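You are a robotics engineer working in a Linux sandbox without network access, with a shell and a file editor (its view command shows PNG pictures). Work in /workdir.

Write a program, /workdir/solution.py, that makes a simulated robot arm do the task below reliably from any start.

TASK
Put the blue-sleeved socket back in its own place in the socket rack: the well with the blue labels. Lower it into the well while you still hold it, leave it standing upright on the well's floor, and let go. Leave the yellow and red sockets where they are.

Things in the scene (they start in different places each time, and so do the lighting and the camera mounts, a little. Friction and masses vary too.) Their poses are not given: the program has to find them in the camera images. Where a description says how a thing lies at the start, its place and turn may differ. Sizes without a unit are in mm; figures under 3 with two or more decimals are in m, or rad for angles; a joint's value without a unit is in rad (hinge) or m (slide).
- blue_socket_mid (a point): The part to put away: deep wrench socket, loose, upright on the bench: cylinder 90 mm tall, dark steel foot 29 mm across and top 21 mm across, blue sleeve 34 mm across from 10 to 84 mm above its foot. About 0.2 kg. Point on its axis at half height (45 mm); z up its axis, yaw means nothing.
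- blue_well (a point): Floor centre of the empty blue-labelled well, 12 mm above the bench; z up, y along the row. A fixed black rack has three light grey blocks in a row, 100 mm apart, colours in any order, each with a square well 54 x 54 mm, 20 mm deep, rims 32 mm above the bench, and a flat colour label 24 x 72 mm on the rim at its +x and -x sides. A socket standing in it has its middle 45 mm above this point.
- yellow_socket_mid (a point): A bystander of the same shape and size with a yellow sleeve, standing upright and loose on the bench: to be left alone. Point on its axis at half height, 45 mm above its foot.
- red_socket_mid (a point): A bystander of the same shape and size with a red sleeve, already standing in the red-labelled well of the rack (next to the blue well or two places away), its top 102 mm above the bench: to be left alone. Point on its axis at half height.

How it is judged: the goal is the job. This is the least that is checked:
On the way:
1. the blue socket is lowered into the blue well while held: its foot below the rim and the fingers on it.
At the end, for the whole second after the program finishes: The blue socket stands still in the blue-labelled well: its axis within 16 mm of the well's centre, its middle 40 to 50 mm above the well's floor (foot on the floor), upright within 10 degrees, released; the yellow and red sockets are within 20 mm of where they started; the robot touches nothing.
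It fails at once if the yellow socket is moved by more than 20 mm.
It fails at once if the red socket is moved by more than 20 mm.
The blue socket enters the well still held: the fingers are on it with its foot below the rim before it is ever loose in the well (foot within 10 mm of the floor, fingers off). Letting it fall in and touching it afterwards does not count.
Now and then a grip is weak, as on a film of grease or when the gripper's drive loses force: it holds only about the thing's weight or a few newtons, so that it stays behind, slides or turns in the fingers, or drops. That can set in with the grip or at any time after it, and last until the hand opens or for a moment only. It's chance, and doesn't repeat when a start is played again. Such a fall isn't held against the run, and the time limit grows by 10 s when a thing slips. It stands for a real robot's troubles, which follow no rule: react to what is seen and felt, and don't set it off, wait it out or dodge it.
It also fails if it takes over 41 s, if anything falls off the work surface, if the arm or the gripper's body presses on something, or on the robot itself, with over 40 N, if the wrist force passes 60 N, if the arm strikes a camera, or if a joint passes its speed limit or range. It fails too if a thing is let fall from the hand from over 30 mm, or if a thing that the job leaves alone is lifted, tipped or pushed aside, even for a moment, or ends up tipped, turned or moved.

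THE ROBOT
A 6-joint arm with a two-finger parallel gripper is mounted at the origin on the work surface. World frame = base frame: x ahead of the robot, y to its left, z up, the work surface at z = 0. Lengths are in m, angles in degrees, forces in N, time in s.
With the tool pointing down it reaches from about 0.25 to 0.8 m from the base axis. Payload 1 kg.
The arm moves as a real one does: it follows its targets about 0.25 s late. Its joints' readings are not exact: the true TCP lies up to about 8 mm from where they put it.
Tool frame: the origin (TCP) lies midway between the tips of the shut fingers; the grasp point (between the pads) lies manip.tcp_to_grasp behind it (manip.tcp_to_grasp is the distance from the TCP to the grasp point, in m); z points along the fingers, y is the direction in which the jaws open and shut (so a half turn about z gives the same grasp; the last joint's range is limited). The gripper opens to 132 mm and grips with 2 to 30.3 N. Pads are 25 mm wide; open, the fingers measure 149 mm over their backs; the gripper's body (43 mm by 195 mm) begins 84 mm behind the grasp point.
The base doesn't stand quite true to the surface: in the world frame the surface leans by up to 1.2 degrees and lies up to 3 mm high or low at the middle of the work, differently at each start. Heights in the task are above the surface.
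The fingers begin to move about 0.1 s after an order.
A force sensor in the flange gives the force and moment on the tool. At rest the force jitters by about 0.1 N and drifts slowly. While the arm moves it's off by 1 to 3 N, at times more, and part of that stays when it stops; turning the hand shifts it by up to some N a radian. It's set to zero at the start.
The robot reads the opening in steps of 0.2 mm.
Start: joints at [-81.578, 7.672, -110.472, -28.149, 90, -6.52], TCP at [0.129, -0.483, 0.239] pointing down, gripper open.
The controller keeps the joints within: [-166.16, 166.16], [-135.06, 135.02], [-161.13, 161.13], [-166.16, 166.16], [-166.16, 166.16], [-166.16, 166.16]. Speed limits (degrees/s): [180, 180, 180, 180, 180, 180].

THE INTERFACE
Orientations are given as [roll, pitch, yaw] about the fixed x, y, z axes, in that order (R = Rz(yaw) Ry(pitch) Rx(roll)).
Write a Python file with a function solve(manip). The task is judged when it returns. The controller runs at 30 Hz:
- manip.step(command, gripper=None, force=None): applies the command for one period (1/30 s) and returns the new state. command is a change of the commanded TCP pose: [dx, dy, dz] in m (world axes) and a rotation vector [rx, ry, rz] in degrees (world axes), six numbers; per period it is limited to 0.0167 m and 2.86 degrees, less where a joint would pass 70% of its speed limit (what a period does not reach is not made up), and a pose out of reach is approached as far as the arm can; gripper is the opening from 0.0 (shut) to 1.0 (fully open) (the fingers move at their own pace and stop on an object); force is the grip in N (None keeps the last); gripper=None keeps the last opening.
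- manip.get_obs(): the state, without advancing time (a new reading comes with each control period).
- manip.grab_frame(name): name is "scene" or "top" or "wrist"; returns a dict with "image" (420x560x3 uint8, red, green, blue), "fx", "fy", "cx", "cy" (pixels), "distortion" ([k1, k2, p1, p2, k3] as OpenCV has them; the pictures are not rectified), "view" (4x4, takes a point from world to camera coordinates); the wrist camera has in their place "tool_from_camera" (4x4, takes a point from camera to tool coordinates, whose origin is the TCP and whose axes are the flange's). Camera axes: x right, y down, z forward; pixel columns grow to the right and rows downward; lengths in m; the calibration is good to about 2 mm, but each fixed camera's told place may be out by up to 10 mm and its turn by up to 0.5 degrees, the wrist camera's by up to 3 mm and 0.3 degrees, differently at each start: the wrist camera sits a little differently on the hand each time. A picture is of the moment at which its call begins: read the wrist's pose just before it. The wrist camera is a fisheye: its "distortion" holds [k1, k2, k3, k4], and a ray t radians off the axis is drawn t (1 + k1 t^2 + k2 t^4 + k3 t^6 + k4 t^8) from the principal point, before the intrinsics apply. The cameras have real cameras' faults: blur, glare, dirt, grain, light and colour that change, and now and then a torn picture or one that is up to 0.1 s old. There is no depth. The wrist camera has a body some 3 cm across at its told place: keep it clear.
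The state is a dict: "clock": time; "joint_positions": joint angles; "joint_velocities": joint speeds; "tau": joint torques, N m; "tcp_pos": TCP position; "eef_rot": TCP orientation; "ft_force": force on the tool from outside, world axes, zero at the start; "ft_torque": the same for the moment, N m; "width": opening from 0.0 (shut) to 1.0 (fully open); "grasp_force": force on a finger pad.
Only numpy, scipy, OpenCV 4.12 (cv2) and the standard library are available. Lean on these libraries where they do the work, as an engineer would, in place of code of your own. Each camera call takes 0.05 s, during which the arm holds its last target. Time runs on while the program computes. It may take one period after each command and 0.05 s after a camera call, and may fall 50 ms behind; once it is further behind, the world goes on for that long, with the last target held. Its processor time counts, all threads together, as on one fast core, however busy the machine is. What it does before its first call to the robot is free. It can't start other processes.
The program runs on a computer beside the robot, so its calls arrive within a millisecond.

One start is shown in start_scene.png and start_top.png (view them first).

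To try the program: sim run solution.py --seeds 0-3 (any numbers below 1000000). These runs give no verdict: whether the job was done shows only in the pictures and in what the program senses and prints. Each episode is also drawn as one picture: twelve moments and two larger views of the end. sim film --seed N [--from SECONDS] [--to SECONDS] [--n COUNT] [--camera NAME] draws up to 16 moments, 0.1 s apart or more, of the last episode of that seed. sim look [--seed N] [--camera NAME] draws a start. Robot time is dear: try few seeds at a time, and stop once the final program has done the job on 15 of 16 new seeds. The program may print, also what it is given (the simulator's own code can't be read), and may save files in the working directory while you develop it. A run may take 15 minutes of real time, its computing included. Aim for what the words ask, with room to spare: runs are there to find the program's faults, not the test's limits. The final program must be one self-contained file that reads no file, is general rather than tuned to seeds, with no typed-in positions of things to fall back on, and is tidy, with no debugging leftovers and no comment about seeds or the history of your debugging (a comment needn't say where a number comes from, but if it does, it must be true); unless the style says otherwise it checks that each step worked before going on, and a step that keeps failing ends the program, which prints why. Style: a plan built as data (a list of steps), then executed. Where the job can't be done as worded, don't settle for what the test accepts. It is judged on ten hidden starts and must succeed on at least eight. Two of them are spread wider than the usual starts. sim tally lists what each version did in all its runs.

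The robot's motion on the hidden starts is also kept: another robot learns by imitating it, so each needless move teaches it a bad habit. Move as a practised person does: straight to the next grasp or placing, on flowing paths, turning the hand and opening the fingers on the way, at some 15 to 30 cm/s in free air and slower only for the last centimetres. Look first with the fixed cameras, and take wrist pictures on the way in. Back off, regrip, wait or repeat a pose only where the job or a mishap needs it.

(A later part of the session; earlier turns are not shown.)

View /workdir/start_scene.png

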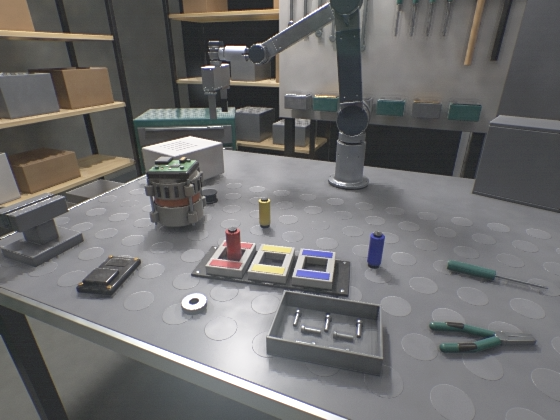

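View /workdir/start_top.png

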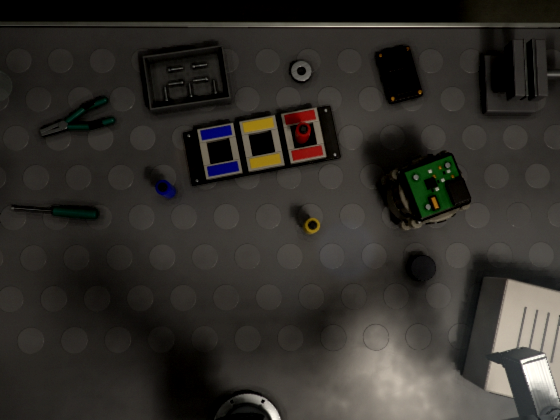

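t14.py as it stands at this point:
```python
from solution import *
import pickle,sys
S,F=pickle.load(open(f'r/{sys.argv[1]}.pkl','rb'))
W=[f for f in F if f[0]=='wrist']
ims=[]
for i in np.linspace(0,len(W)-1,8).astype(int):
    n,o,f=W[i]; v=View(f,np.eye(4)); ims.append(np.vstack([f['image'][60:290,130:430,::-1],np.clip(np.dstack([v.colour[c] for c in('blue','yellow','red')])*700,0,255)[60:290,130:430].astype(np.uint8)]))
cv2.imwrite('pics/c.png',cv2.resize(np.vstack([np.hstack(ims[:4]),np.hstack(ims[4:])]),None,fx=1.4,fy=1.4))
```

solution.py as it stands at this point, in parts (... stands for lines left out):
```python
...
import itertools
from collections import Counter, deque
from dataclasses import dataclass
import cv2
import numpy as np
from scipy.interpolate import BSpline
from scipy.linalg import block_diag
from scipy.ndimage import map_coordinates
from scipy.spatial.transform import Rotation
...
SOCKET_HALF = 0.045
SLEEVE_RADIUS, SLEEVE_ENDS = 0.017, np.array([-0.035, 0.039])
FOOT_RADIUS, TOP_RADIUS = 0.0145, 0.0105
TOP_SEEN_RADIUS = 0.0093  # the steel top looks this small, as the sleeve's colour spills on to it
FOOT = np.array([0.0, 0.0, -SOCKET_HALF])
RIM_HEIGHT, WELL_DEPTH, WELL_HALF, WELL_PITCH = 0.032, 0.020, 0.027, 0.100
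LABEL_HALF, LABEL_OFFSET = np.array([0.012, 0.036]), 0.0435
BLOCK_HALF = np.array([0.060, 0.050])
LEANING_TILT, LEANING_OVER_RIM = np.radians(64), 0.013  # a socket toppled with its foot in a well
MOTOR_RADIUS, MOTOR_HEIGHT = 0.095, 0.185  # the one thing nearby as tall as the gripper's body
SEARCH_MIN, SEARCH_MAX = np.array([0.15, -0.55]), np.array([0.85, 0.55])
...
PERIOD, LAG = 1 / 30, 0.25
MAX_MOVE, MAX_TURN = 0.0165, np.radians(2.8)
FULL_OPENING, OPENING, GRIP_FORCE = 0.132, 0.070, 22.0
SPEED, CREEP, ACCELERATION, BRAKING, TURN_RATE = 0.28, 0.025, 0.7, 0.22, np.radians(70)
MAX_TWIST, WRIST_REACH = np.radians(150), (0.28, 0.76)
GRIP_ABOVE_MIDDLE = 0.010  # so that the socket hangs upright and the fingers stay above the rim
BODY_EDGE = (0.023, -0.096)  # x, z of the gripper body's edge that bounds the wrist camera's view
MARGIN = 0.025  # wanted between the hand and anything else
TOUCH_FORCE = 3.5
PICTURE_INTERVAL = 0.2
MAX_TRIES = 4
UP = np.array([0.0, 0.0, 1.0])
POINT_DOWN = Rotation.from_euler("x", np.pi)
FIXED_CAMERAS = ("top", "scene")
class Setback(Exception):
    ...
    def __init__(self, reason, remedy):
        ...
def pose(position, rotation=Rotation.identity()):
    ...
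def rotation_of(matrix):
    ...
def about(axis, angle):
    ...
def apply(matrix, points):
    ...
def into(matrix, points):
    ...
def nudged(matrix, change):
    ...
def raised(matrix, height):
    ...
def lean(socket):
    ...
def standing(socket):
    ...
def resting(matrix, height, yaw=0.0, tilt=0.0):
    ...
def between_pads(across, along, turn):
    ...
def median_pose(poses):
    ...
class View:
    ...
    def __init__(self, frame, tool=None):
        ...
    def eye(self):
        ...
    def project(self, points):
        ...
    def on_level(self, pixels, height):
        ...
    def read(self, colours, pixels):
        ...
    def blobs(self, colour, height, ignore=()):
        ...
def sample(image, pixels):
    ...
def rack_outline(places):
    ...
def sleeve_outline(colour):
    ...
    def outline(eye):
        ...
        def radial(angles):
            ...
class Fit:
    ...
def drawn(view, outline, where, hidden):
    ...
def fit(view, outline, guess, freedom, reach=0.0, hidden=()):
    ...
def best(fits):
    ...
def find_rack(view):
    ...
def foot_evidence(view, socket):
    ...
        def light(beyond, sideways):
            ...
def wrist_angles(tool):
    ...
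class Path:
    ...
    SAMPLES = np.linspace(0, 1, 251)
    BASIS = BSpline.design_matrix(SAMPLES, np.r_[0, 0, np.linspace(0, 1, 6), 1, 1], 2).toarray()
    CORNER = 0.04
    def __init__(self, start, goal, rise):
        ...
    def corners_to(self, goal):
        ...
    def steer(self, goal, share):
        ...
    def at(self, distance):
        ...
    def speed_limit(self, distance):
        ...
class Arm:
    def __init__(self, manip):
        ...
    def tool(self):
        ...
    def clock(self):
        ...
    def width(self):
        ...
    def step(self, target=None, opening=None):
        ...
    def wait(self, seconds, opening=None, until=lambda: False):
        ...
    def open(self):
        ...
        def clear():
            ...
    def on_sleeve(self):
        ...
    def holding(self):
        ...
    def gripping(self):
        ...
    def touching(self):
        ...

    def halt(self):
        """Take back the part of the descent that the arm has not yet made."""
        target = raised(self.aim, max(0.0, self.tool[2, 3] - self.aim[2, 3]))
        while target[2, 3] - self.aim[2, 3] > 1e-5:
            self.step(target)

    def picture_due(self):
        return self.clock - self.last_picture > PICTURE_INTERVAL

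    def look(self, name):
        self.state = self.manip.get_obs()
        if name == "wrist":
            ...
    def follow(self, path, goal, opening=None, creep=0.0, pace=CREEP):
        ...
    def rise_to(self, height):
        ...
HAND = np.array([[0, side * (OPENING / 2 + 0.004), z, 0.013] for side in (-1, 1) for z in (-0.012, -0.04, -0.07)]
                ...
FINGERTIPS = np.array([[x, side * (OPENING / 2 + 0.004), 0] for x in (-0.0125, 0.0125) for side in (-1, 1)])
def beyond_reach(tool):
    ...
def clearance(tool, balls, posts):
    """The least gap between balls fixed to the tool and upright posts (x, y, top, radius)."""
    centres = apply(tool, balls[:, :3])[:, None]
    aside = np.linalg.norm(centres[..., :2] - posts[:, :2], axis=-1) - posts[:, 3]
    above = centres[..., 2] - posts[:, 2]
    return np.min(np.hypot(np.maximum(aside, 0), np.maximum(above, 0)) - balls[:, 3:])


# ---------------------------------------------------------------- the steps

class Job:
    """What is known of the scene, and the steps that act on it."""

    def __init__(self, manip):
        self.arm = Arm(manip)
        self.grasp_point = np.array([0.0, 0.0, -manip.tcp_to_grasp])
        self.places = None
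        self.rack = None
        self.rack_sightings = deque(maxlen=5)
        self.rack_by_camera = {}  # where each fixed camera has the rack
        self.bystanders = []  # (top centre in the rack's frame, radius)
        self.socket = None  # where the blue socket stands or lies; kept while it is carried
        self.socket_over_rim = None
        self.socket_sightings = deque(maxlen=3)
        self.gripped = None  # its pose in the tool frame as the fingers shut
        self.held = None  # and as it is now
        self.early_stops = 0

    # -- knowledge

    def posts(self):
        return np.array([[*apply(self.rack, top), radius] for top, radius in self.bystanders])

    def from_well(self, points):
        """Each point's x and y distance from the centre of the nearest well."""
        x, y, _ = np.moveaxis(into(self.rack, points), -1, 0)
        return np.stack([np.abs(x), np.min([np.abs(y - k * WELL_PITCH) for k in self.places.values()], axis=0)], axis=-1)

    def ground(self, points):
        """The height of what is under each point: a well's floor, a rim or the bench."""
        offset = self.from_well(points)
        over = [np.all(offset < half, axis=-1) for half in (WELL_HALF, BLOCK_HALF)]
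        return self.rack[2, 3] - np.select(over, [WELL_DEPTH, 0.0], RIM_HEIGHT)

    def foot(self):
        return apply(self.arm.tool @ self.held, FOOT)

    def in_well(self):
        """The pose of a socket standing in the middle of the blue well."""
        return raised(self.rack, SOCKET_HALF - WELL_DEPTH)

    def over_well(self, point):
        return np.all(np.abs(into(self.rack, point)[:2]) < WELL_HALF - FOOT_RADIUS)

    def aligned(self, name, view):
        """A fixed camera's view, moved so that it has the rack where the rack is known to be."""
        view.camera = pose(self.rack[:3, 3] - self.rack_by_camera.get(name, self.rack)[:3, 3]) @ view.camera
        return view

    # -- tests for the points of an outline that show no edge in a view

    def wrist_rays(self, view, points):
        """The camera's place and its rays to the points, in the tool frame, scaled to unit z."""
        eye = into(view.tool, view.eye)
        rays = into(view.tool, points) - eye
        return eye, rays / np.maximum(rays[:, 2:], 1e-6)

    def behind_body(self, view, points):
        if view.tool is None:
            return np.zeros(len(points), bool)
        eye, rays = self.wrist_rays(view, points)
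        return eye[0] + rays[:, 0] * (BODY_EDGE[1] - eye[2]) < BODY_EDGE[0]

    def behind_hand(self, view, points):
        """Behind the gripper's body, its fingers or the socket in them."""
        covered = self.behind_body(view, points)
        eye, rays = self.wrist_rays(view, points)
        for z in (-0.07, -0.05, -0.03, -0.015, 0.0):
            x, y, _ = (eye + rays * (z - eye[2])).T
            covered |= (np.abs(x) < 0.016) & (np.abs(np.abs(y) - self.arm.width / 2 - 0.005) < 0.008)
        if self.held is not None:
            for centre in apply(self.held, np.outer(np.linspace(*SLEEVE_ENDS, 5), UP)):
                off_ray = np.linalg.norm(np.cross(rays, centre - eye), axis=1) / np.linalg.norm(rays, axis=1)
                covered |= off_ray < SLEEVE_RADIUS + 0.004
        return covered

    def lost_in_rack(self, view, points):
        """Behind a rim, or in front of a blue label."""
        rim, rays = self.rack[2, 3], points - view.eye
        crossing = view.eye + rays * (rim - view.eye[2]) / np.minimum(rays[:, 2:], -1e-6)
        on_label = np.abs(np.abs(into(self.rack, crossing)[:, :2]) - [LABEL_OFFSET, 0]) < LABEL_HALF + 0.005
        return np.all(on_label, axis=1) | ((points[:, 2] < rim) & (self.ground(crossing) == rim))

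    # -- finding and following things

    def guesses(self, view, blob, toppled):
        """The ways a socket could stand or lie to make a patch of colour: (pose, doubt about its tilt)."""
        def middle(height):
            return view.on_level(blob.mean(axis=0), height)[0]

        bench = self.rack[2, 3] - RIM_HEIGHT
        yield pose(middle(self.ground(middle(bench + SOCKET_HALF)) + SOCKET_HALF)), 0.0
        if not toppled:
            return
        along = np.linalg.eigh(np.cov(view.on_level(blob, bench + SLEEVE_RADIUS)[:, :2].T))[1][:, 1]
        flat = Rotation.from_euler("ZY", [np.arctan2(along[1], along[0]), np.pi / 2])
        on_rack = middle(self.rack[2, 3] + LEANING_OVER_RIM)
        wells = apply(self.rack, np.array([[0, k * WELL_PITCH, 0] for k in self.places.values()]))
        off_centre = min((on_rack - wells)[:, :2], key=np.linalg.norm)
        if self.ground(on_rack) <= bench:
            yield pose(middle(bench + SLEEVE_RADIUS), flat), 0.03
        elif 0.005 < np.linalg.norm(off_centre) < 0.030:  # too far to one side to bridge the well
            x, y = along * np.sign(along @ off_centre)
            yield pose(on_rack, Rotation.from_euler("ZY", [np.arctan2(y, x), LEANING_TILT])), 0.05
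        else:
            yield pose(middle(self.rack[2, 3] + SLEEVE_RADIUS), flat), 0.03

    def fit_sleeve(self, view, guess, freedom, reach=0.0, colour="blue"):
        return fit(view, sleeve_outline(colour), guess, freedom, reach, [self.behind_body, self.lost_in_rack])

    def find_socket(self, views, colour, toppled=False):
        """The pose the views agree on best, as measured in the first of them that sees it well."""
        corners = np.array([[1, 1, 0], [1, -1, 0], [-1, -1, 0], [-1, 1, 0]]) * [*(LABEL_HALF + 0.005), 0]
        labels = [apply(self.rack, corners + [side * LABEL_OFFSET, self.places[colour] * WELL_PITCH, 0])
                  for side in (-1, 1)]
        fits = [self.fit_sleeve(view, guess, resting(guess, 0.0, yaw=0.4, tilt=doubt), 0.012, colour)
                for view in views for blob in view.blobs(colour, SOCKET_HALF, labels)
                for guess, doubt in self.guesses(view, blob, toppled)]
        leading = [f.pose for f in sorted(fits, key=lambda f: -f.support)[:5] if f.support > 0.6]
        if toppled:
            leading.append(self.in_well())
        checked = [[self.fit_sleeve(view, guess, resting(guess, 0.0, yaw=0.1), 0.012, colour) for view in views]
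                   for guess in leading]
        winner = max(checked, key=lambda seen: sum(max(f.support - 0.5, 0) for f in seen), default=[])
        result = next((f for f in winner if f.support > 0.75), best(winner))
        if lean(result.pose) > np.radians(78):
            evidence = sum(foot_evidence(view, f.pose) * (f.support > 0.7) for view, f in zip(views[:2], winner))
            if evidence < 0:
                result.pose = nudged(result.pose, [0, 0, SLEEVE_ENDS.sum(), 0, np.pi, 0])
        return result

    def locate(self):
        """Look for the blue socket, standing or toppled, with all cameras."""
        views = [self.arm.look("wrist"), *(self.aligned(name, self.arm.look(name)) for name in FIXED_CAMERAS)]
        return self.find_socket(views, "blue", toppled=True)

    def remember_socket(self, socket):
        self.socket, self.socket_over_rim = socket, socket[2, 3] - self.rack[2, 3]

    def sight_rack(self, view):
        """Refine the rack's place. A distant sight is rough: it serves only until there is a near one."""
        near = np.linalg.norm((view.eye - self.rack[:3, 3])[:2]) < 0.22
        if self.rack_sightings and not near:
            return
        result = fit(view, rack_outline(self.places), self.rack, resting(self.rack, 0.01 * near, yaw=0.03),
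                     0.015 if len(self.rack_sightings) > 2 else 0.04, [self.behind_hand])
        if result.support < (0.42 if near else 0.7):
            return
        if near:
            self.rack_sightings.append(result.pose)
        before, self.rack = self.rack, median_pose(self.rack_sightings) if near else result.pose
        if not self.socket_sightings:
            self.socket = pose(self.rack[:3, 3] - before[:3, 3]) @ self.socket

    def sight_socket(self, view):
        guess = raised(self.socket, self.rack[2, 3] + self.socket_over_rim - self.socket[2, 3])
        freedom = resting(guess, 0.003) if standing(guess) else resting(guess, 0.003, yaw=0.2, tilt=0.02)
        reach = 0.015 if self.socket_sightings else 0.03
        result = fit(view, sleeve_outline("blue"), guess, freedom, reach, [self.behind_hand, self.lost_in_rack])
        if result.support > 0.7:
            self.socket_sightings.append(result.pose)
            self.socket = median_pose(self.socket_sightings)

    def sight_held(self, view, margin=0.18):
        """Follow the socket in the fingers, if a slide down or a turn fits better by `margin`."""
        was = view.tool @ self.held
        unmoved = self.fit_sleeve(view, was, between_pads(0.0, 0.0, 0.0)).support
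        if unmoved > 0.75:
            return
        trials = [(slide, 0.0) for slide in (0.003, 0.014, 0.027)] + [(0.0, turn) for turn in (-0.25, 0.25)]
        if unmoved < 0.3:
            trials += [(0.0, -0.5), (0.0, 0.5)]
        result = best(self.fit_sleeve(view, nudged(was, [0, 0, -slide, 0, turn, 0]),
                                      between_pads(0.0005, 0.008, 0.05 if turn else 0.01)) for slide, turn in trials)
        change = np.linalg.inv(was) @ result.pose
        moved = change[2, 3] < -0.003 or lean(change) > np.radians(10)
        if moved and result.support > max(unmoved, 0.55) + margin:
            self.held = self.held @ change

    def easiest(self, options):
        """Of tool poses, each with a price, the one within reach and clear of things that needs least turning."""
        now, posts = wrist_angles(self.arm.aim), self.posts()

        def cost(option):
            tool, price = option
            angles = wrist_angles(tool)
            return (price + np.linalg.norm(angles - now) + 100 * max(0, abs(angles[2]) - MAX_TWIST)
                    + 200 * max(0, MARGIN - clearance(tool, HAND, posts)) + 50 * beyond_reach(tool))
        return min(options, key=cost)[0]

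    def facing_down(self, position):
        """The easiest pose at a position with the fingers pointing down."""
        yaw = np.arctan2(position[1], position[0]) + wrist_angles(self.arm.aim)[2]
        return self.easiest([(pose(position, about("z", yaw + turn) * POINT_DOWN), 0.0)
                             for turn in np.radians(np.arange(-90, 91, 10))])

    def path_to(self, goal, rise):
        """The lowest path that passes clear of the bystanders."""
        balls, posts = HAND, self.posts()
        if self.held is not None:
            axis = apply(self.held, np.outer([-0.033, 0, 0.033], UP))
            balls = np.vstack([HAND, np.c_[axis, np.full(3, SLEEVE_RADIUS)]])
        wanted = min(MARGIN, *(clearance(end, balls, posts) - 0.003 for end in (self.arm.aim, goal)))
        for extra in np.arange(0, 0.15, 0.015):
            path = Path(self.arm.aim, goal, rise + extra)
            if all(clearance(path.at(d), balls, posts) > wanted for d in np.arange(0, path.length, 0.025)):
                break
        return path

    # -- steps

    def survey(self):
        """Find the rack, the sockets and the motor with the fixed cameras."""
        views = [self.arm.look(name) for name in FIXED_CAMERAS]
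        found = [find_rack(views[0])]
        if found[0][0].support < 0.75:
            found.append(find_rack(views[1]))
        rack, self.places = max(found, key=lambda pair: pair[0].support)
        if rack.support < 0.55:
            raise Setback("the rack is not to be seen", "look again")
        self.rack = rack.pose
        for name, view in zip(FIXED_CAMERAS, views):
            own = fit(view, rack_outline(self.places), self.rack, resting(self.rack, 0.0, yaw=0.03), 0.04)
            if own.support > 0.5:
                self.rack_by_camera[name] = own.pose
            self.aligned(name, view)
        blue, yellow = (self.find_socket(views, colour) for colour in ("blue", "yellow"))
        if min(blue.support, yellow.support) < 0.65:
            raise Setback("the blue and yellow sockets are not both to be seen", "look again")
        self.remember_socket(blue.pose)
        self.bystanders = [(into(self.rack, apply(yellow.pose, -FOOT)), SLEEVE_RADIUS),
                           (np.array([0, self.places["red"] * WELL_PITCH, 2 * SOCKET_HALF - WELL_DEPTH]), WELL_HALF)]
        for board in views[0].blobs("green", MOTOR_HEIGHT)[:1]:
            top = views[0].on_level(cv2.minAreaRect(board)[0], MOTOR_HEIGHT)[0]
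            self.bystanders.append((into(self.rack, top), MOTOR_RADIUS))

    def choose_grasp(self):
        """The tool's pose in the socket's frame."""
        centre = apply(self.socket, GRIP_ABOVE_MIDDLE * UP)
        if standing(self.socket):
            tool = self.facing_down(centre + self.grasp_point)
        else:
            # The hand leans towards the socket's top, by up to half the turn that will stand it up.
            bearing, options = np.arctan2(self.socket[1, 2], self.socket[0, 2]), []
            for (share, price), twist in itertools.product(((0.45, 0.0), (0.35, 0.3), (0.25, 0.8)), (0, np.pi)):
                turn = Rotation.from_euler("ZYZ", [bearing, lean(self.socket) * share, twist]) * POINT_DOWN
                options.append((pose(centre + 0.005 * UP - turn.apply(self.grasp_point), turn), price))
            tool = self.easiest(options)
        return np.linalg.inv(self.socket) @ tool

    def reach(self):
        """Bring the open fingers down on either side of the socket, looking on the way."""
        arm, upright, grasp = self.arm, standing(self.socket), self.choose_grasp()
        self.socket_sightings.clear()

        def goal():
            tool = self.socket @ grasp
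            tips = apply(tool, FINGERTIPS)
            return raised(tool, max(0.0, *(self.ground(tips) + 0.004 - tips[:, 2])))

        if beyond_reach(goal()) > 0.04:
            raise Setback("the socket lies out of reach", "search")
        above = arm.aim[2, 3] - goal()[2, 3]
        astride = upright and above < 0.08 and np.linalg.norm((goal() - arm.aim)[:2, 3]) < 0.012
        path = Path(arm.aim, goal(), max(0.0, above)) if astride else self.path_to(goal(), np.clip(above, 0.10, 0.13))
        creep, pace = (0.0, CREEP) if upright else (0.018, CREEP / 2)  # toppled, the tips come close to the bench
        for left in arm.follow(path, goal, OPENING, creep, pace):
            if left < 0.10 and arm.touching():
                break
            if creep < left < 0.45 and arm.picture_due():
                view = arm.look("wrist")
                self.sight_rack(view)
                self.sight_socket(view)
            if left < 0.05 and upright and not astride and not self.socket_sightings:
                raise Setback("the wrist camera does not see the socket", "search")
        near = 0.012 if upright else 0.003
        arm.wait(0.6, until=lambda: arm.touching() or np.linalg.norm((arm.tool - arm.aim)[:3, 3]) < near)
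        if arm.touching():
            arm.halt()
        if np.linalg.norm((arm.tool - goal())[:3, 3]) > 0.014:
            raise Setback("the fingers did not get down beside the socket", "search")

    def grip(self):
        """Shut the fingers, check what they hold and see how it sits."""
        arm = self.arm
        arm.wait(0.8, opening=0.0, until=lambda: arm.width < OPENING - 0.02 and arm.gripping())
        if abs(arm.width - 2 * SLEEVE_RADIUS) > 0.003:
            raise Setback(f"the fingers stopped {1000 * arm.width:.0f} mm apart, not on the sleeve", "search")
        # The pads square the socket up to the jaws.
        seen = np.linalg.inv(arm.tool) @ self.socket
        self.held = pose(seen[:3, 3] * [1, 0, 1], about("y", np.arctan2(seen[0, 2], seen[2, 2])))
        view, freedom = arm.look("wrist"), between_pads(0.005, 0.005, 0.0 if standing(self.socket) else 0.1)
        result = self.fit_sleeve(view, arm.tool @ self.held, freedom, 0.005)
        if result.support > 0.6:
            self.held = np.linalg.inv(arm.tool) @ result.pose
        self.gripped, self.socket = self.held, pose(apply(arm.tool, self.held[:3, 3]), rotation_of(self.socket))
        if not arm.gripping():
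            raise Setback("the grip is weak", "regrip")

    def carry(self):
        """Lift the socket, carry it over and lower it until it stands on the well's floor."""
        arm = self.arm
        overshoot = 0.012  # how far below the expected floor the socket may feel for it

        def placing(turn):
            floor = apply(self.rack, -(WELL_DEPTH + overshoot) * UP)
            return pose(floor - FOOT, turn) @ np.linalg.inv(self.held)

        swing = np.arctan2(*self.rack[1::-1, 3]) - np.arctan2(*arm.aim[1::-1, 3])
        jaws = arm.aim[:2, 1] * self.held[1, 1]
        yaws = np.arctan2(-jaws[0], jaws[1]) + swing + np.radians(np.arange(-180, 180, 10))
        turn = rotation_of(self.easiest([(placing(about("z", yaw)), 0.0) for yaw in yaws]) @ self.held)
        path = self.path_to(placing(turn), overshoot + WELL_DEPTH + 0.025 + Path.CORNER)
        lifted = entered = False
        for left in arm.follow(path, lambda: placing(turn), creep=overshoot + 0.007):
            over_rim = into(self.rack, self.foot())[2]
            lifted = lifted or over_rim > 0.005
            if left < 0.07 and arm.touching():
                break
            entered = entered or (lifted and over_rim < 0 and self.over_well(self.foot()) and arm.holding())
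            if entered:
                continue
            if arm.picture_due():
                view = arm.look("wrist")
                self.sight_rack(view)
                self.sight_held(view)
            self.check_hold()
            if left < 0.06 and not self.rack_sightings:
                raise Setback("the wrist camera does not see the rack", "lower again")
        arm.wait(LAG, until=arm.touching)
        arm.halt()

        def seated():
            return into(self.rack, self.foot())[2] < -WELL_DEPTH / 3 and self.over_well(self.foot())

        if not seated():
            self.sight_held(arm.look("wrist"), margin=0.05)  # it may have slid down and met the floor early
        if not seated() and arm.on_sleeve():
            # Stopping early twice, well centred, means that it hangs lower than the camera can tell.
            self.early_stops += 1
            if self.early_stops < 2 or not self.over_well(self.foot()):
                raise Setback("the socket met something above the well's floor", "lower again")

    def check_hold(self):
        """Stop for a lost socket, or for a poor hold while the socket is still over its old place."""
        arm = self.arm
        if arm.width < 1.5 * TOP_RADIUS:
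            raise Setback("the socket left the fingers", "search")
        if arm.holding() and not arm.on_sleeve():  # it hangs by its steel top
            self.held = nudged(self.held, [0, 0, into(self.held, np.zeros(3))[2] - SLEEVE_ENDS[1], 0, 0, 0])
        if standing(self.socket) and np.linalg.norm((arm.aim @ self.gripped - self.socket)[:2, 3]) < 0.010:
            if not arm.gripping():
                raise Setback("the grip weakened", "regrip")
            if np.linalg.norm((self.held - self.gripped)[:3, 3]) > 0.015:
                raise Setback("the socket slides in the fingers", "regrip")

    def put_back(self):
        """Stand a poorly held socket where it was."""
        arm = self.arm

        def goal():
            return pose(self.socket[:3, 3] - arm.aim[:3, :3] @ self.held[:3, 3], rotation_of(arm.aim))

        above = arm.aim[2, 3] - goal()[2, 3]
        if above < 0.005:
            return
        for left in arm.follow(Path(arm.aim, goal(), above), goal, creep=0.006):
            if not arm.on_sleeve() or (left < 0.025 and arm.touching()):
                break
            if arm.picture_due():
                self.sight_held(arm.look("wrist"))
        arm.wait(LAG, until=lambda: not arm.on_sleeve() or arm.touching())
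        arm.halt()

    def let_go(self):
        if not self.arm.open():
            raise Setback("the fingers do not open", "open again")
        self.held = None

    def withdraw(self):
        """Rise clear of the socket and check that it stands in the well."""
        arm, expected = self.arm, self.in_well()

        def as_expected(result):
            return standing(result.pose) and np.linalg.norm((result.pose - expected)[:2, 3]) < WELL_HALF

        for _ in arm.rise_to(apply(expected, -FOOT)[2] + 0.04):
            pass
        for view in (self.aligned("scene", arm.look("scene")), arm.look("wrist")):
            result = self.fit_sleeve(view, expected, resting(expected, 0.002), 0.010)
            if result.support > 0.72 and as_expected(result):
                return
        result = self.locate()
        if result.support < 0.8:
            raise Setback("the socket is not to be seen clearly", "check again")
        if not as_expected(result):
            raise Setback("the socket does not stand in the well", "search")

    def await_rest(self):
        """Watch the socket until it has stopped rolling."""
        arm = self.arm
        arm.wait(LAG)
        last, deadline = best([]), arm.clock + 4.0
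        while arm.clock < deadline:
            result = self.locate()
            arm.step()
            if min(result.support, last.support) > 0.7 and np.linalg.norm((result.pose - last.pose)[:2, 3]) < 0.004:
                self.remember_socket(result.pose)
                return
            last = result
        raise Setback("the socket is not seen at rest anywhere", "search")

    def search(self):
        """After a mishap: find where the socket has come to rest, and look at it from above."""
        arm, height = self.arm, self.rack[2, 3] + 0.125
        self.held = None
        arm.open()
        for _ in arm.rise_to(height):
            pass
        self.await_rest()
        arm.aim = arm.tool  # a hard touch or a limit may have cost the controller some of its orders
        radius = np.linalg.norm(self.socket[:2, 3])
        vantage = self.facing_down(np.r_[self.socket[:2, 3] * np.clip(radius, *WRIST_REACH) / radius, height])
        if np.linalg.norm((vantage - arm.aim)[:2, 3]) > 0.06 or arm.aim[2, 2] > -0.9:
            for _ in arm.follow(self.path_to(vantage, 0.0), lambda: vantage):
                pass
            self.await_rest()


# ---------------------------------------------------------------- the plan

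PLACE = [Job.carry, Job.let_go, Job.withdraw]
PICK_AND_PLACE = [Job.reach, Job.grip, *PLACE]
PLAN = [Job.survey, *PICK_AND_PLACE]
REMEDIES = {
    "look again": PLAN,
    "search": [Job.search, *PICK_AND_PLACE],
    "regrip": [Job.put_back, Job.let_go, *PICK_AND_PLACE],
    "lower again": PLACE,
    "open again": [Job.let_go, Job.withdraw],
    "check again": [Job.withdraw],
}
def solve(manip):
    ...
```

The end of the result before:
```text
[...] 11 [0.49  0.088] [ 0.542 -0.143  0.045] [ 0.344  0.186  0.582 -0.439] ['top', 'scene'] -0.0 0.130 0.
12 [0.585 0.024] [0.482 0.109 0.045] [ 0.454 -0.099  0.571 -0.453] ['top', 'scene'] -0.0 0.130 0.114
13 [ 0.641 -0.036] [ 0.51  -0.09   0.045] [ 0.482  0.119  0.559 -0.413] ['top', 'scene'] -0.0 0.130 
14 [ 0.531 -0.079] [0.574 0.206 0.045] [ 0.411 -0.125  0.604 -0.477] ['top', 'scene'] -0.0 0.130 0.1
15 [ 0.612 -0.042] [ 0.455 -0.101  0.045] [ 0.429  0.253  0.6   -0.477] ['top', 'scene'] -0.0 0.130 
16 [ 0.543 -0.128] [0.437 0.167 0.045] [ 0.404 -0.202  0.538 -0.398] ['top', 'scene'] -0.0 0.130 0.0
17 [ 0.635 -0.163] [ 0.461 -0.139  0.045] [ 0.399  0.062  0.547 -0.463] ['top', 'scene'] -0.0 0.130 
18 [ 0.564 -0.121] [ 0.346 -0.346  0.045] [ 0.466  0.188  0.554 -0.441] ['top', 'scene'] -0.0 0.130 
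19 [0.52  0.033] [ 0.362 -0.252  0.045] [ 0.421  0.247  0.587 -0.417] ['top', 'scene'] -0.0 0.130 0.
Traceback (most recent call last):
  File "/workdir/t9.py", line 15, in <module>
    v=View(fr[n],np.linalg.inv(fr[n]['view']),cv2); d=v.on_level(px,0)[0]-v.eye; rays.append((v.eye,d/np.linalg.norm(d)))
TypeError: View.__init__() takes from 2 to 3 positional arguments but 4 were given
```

```bash
cd /workdir; python3 - <<'E'
s=open('solution.py').read()
def rep(a,b):
    global s
    assert s.count(a)==1,a
    s=s.replace(a,b)
rep('''        if arm.holding() and not arm.on_sleeve():  # it hangs by its steel top
            self.held = nudged(self.held, [0, 0, into(self.held, np.zeros(3))[2] - SLEEVE_ENDS[1], 0, 0, 0])
''','''        self.feel_held()
''')
rep('''    def easiest(''','''    def feel_held(self):
        """Fingers that hold something narrower than the sleeve have the socket by its steel top."""
        if self.arm.holding() and not self.arm.on_sleeve():
            self.held = nudged(self.held, [0, 0, into(self.held, np.zeros(3))[2] - SLEEVE_ENDS[1], 0, 0, 0])

    # -- choosing moves

    def easiest(''')
rep('''            if not arm.on_sleeve() or (left < 0.025 and arm.touching()):
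                break
''','''            if not arm.holding() or (left < 0.025 and arm.touching()):
                break
            self.feel_held()
''')
rep("until=lambda: not arm.on_sleeve() or arm.touching())","until=lambda: not arm.holding() or arm.touching())")
rep('''    def let_go(self):''','''    def back_off(self):
        """Lift the socket clear of the rim and take a steady look at the rack."""
        for _ in self.arm.rise_to(self.arm.aim[2, 3] + max(0.0, 0.02 - into(self.rack, self.foot())[2])):
            pass
        self.arm.wait(2 * LAG)
        self.arm.recentre()
        self.sight_rack(self.arm.look("wrist"))

    def let_go(self):''')
rep('''        arm.aim = arm.tool  # a hard touch or a limit may have cost the controller some of its orders
''','''        arm.recentre()
''')
rep('''    def picture_due(self):''','''    def recentre(self):
        """At rest in free air: a hard touch or a limit may have cost the controller part of its orders."""
        self.aim = self.tool

    def picture_due(self):''')
rep('"lower again": PLACE,','"lower again": [Job.back_off, *PLACE],')
open('solution.py','w').write(s)
E
cat > t16.py <<'E'
import pickle,sys,numpy as np,cv2
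im=np.full((900,1500,3),255,np.uint8)
for r,k in enumerate(sys.argv[1:]):
    S,F=pickle.load(open(f'r/{k}.pkl','rb')); t=np.array([s[2]['clock'] for s in S]); p=np.array([s[2]['tcp_pos'] for s in S]); w=np.array([s[2]['width'] for s in S])
    v=np.linalg.norm(np.diff(p,axis=0),axis=1)/np.diff(t); y0=290+300*r
    for y,c,tt in ((v*700,(0,0,255),t[1:]),(p[:,2]*1000,(255,0,0),t),(w*200,(0,160,0),t)): cv2.polylines(im,[np.c_[tt*100,y0-y].astype(np.int32)],False,c)
    for g in (0,.15,.3): cv2.line(im,(0,int(y0-g*700)),(1050,int(y0-g*700)),(200,200,200))
    cv2.polylines(im,[np.c_[1350-p[:,1]*-500*-1-100,y0-p[:,2]*1000].astype(np.int32)],False,(0,0,0))
cv2.imwrite('pics/c.png',im)
E
python3 t16.py 070343_7549 070410_8564 070418_6126; sed -n 1,55p solution.py; sed -n '/# -- steps/,$p' solution.py
```

View /workdir/pics/c.png

```text
"""Put the blue-sleeved socket into the blue-labelled well of the socket rack.

The fixed cameras give the layout, wrist pictures taken on the move refine it and watch the
socket in the fingers, and the force sensor finds the well's floor. The plan and the remedies
for setbacks are lists of steps, at the end of the file.

Poses are 4x4 matrices in m and rad. A socket's frame is at its middle, z towards its top.
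The rack's frame is at the centre of the blue well's rim, y along the row.
"""
import itertools
from collections import Counter, deque
from dataclasses import dataclass

import cv2
import numpy as np
from scipy.interpolate import BSpline
from scipy.linalg import block_diag
from scipy.ndimage import map_coordinates
from scipy.spatial.transform import Rotation

cv2.setNumThreads(1)

# Things
SOCKET_HALF = 0.045
SLEEVE_RADIUS, SLEEVE_ENDS = 0.017, np.array([-0.035, 0.039])
FOOT_RADIUS, TOP_RADIUS = 0.0145, 0.0105
TOP_SEEN_RADIUS = 0.0093  # the steel top looks this small, as the sleeve's colour spills on to it
FOOT = np.array([0.0, 0.0, -SOCKET_HALF])
RIM_HEIGHT, WELL_DEPTH, WELL_HALF, WELL_PITCH = 0.032, 0.020, 0.027, 0.100
LABEL_HALF, LABEL_OFFSET = np.array([0.012, 0.036]), 0.0435
BLOCK_HALF = np.array([0.060, 0.050])
LEANING_TILT, LEANING_OVER_RIM = np.radians(64), 0.013  # a socket toppled with its foot in a well
MOTOR_RADIUS, MOTOR_HEIGHT = 0.095, 0.185  # the one thing nearby as tall as the gripper's body
SEARCH_MIN, SEARCH_MAX = np.array([0.15, -0.55]), np.array([0.85, 0.55])

# Robot
PERIOD, LAG = 1 / 30, 0.25
MAX_MOVE, MAX_TURN = 0.0165, np.radians(2.8)
FULL_OPENING, OPENING, GRIP_FORCE = 0.132, 0.070, 22.0
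SPEED, CREEP, ACCELERATION, BRAKING, TURN_RATE = 0.28, 0.025, 0.7, 0.22, np.radians(70)
MAX_TWIST, WRIST_REACH = np.radians(150), (0.28, 0.76)
GRIP_ABOVE_MIDDLE = 0.010  # so that the socket hangs upright and the fingers stay above the rim
BODY_EDGE = (0.023, -0.096)  # x, z of the gripper body's edge that bounds the wrist camera's view
MARGIN = 0.025  # wanted between the hand and anything else
TOUCH_FORCE = 3.5
PICTURE_INTERVAL = 0.2
MAX_TRIES = 4

UP = np.array([0.0, 0.0, 1.0])
POINT_DOWN = Rotation.from_euler("x", np.pi)
FIXED_CAMERAS = ("top", "scene")


class Setback(Exception):
    """A step did not work; `remedy` names the steps that go on from here."""
    # -- steps

    def survey(self):
        """Find the rack, the sockets and the motor with the fixed cameras."""
        views = [self.arm.look(name) for name in FIXED_CAMERAS]
        found = [find_rack(views[0])]
        if found[0][0].support < 0.75:
            found.append(find_rack(views[1]))
        rack, self.places = max(found, key=lambda pair: pair[0].support)
        if rack.support < 0.55:
            raise Setback("the rack is not to be seen", "look again")
        self.rack = rack.pose
        for name, view in zip(FIXED_CAMERAS, views):
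            own = fit(view, rack_outline(self.places), self.rack, resting(self.rack, 0.0, yaw=0.03), 0.04)
            if own.support > 0.5:
                self.rack_by_camera[name] = own.pose
            self.aligned(name, view)
        blue, yellow = (self.find_socket(views, colour) for colour in ("blue", "yellow"))
        if min(blue.support, yellow.support) < 0.65:
            raise Setback("the blue and yellow sockets are not both to be seen", "look again")
        self.remember_socket(blue.pose)
        self.bystanders = [(into(self.rack, apply(yellow.pose, -FOOT)), SLEEVE_RADIUS),
                           (np.array([0, self.places["red"] * WELL_PITCH, 2 * SOCKET_HALF - WELL_DEPTH]), WELL_HALF)]
        for board in views[0].blobs("green", MOTOR_HEIGHT)[:1]:
            top = views[0].on_level(cv2.minAreaRect(board)[0], MOTOR_HEIGHT)[0]
            self.bystanders.append((into(self.rack, top), MOTOR_RADIUS))

    def choose_grasp(self):
        """The tool's pose in the socket's frame."""
        centre = apply(self.socket, GRIP_ABOVE_MIDDLE * UP)
        if standing(self.socket):
            tool = self.facing_down(centre + self.grasp_point)
        else:
            # The hand leans towards the socket's top, by up to half the turn that will stand it up.
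            bearing, options = np.arctan2(self.socket[1, 2], self.socket[0, 2]), []
            for (share, price), twist in itertools.product(((0.45, 0.0), (0.35, 0.3), (0.25, 0.8)), (0, np.pi)):
                turn = Rotation.from_euler("ZYZ", [bearing, lean(self.socket) * share, twist]) * POINT_DOWN
                options.append((pose(centre + 0.005 * UP - turn.apply(self.grasp_point), turn), price))
            tool = self.easiest(options)
        return np.linalg.inv(self.socket) @ tool

    def reach(self):
        """Bring the open fingers down on either side of the socket, looking on the way."""
        arm, upright, grasp = self.arm, standing(self.socket), self.choose_grasp()
        self.socket_sightings.clear()

        def goal():
            tool = self.socket @ grasp
            tips = apply(tool, FINGERTIPS)
            return raised(tool, max(0.0, *(self.ground(tips) + 0.004 - tips[:, 2])))

        if beyond_reach(goal()) > 0.04:
            raise Setback("the socket lies out of reach", "search")
        above = arm.aim[2, 3] - goal()[2, 3]
        astride = upright and above < 0.08 and np.linalg.norm((goal() - arm.aim)[:2, 3]) < 0.012
        path = Path(arm.aim, goal(), max(0.0, above)) if astride else self.path_to(goal(), np.clip(above, 0.10, 0.13))
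        creep, pace = (0.0, CREEP) if upright else (0.018, CREEP / 2)  # toppled, the tips come close to the bench
        for left in arm.follow(path, goal, OPENING, creep, pace):
            if left < 0.10 and arm.touching():
                break
            if creep < left < 0.45 and arm.picture_due():
                view = arm.look("wrist")
                self.sight_rack(view)
                self.sight_socket(view)
            if left < 0.05 and upright and not astride and not self.socket_sightings:
                raise Setback("the wrist camera does not see the socket", "search")
        near = 0.012 if upright else 0.003
        arm.wait(0.6, until=lambda: arm.touching() or np.linalg.norm((arm.tool - arm.aim)[:3, 3]) < near)
        if arm.touching():
            arm.halt()
        if np.linalg.norm((arm.tool - goal())[:3, 3]) > 0.014:
            raise Setback("the fingers did not get down beside the socket", "search")

    def grip(self):
        """Shut the fingers, check what they hold and see how it sits."""
        arm = self.arm
        arm.wait(0.8, opening=0.0, until=lambda: arm.width < OPENING - 0.02 and arm.gripping())
        if abs(arm.width - 2 * SLEEVE_RADIUS) > 0.003:
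            raise Setback(f"the fingers stopped {1000 * arm.width:.0f} mm apart, not on the sleeve", "search")
        # The pads square the socket up to the jaws.
        seen = np.linalg.inv(arm.tool) @ self.socket
        self.held = pose(seen[:3, 3] * [1, 0, 1], about("y", np.arctan2(seen[0, 2], seen[2, 2])))
        view, freedom = arm.look("wrist"), between_pads(0.005, 0.005, 0.0 if standing(self.socket) else 0.1)
        result = self.fit_sleeve(view, arm.tool @ self.held, freedom, 0.005)
        if result.support > 0.6:
            self.held = np.linalg.inv(arm.tool) @ result.pose
        self.gripped, self.socket = self.held, pose(apply(arm.tool, self.held[:3, 3]), rotation_of(self.socket))
        if not arm.gripping():
            raise Setback("the grip is weak", "regrip")

    def carry(self):
        """Lift the socket, carry it over and lower it until it stands on the well's floor."""
        arm = self.arm
        overshoot = 0.012  # how far below the expected floor the socket may feel for it

        def placing(turn):
            floor = apply(self.rack, -(WELL_DEPTH + overshoot) * UP)
            return pose(floor - FOOT, turn) @ np.linalg.inv(self.held)

        swing = np.arctan2(*self.rack[1::-1, 3]) - np.arctan2(*arm.aim[1::-1, 3])
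        jaws = arm.aim[:2, 1] * self.held[1, 1]
        yaws = np.arctan2(-jaws[0], jaws[1]) + swing + np.radians(np.arange(-180, 180, 10))
        turn = rotation_of(self.easiest([(placing(about("z", yaw)), 0.0) for yaw in yaws]) @ self.held)
        path = self.path_to(placing(turn), overshoot + WELL_DEPTH + 0.025 + Path.CORNER)
        lifted = entered = False
        for left in arm.follow(path, lambda: placing(turn), creep=overshoot + 0.007):
            over_rim = into(self.rack, self.foot())[2]
            lifted = lifted or over_rim > 0.005
            if left < 0.07 and arm.touching():
                break
            entered = entered or (lifted and over_rim < 0 and self.over_well(self.foot()) and arm.holding())
            if entered:
                continue
            if arm.picture_due():
                view = arm.look("wrist")
                self.sight_rack(view)
                self.sight_held(view)
            self.check_hold()
            if left < 0.06 and not self.rack_sightings:
                raise Setback("the wrist camera does not see the rack", "lower again")
        arm.wait(LAG, until=arm.touching)
        arm.halt()

        def seated():
            return into(self.rack, self.foot())[2] < -WELL_DEPTH / 3 and self.over_well(self.foot())

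        if not seated():
            self.sight_held(arm.look("wrist"), margin=0.05)  # it may have slid down and met the floor early
        if not seated() and arm.on_sleeve():
            # Stopping early twice, well centred, means that it hangs lower than the camera can tell.
            self.early_stops += 1
            if self.early_stops < 2 or not self.over_well(self.foot()):
                raise Setback("the socket met something above the well's floor", "lower again")

    def check_hold(self):
        """Stop for a lost socket, or for a poor hold while the socket is still over its old place."""
        arm = self.arm
        if arm.width < 1.5 * TOP_RADIUS:
            raise Setback("the socket left the fingers", "search")
        self.feel_held()
        if standing(self.socket) and np.linalg.norm((arm.aim @ self.gripped - self.socket)[:2, 3]) < 0.010:
            if not arm.gripping():
                raise Setback("the grip weakened", "regrip")
            if np.linalg.norm((self.held - self.gripped)[:3, 3]) > 0.015:
                raise Setback("the socket slides in the fingers", "regrip")

    def put_back(self):
        """Stand a poorly held socket where it was."""
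        arm = self.arm

        def goal():
            return pose(self.socket[:3, 3] - arm.aim[:3, :3] @ self.held[:3, 3], rotation_of(arm.aim))

        above = arm.aim[2, 3] - goal()[2, 3]
        if above < 0.005:
            return
        for left in arm.follow(Path(arm.aim, goal(), above), goal, creep=0.006):
            if not arm.holding() or (left < 0.025 and arm.touching()):
                break
            self.feel_held()
            if arm.picture_due():
                self.sight_held(arm.look("wrist"))
        arm.wait(LAG, until=lambda: not arm.holding() or arm.touching())
        arm.halt()

    def back_off(self):
        """Lift the socket clear of the rim and take a steady look at the rack."""
        for _ in self.arm.rise_to(self.arm.aim[2, 3] + max(0.0, 0.02 - into(self.rack, self.foot())[2])):
            pass
        self.arm.wait(2 * LAG)
        self.arm.recentre()
        self.sight_rack(self.arm.look("wrist"))

    def let_go(self):
        if not self.arm.open():
            raise Setback("the fingers do not open", "open again")
        self.held = None

    def withdraw(self):
        """Rise clear of the socket and check that it stands in the well."""
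        arm, expected = self.arm, self.in_well()

        def as_expected(result):
            return standing(result.pose) and np.linalg.norm((result.pose - expected)[:2, 3]) < WELL_HALF

        for _ in arm.rise_to(apply(expected, -FOOT)[2] + 0.04):
            pass
        for view in (self.aligned("scene", arm.look("scene")), arm.look("wrist")):
            result = self.fit_sleeve(view, expected, resting(expected, 0.002), 0.010)
            if result.support > 0.72 and as_expected(result):
                return
        result = self.locate()
        if result.support < 0.8:
            raise Setback("the socket is not to be seen clearly", "check again")
        if not as_expected(result):
            raise Setback("the socket does not stand in the well", "search")

    def await_rest(self):
        """Watch the socket until it has stopped rolling."""
        arm = self.arm
        arm.wait(LAG)
        last, deadline = best([]), arm.clock + 4.0
        while arm.clock < deadline:
            result = self.locate()
            arm.step()
            if min(result.support, last.support) > 0.7 and np.linalg.norm((result.pose - last.pose)[:2, 3]) < 0.004:
                self.remember_socket(result.pose)
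                return
            last = result
        raise Setback("the socket is not seen at rest anywhere", "search")

    def search(self):
        """After a mishap: find where the socket has come to rest, and look at it from above."""
        arm, height = self.arm, self.rack[2, 3] + 0.125
        self.held = None
        arm.open()
        for _ in arm.rise_to(height):
            pass
        self.await_rest()
        arm.recentre()
        radius = np.linalg.norm(self.socket[:2, 3])
        vantage = self.facing_down(np.r_[self.socket[:2, 3] * np.clip(radius, *WRIST_REACH) / radius, height])
        if np.linalg.norm((vantage - arm.aim)[:2, 3]) > 0.06 or arm.aim[2, 2] > -0.9:
            for _ in arm.follow(self.path_to(vantage, 0.0), lambda: vantage):
                pass
            self.await_rest()


# ---------------------------------------------------------------- the plan

PLACE = [Job.carry, Job.let_go, Job.withdraw]
PICK_AND_PLACE = [Job.reach, Job.grip, *PLACE]
PLAN = [Job.survey, *PICK_AND_PLACE]
REMEDIES = {
    "look again": PLAN,
    "search": [Job.search, *PICK_AND_PLACE],
    "regrip": [Job.put_back, Job.let_go, *PICK_AND_PLACE],
    "lower again": [Job.back_off, *PLACE],
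    "open again": [Job.let_go, Job.withdraw],
    "check again": [Job.withdraw],
}


def solve(manip):
    job, steps, failures = Job(manip), deque(PLAN), Counter()
    while steps:
        step = steps.popleft()
        try:
            step(job)
        except Setback as setback:
            failures[step] += 1
            print(f"{job.arm.clock:.1f} s, {step.__name__}: {setback}")
            if failures[step] >= MAX_TRIES:
                print(f"Giving up: {step.__name__} failed {MAX_TRIES} times.")
                return
            steps = deque(REMEDIES[setback.remedy])
    print(f"{job.arm.clock:.1f} s: the blue socket stands in its well.")
```

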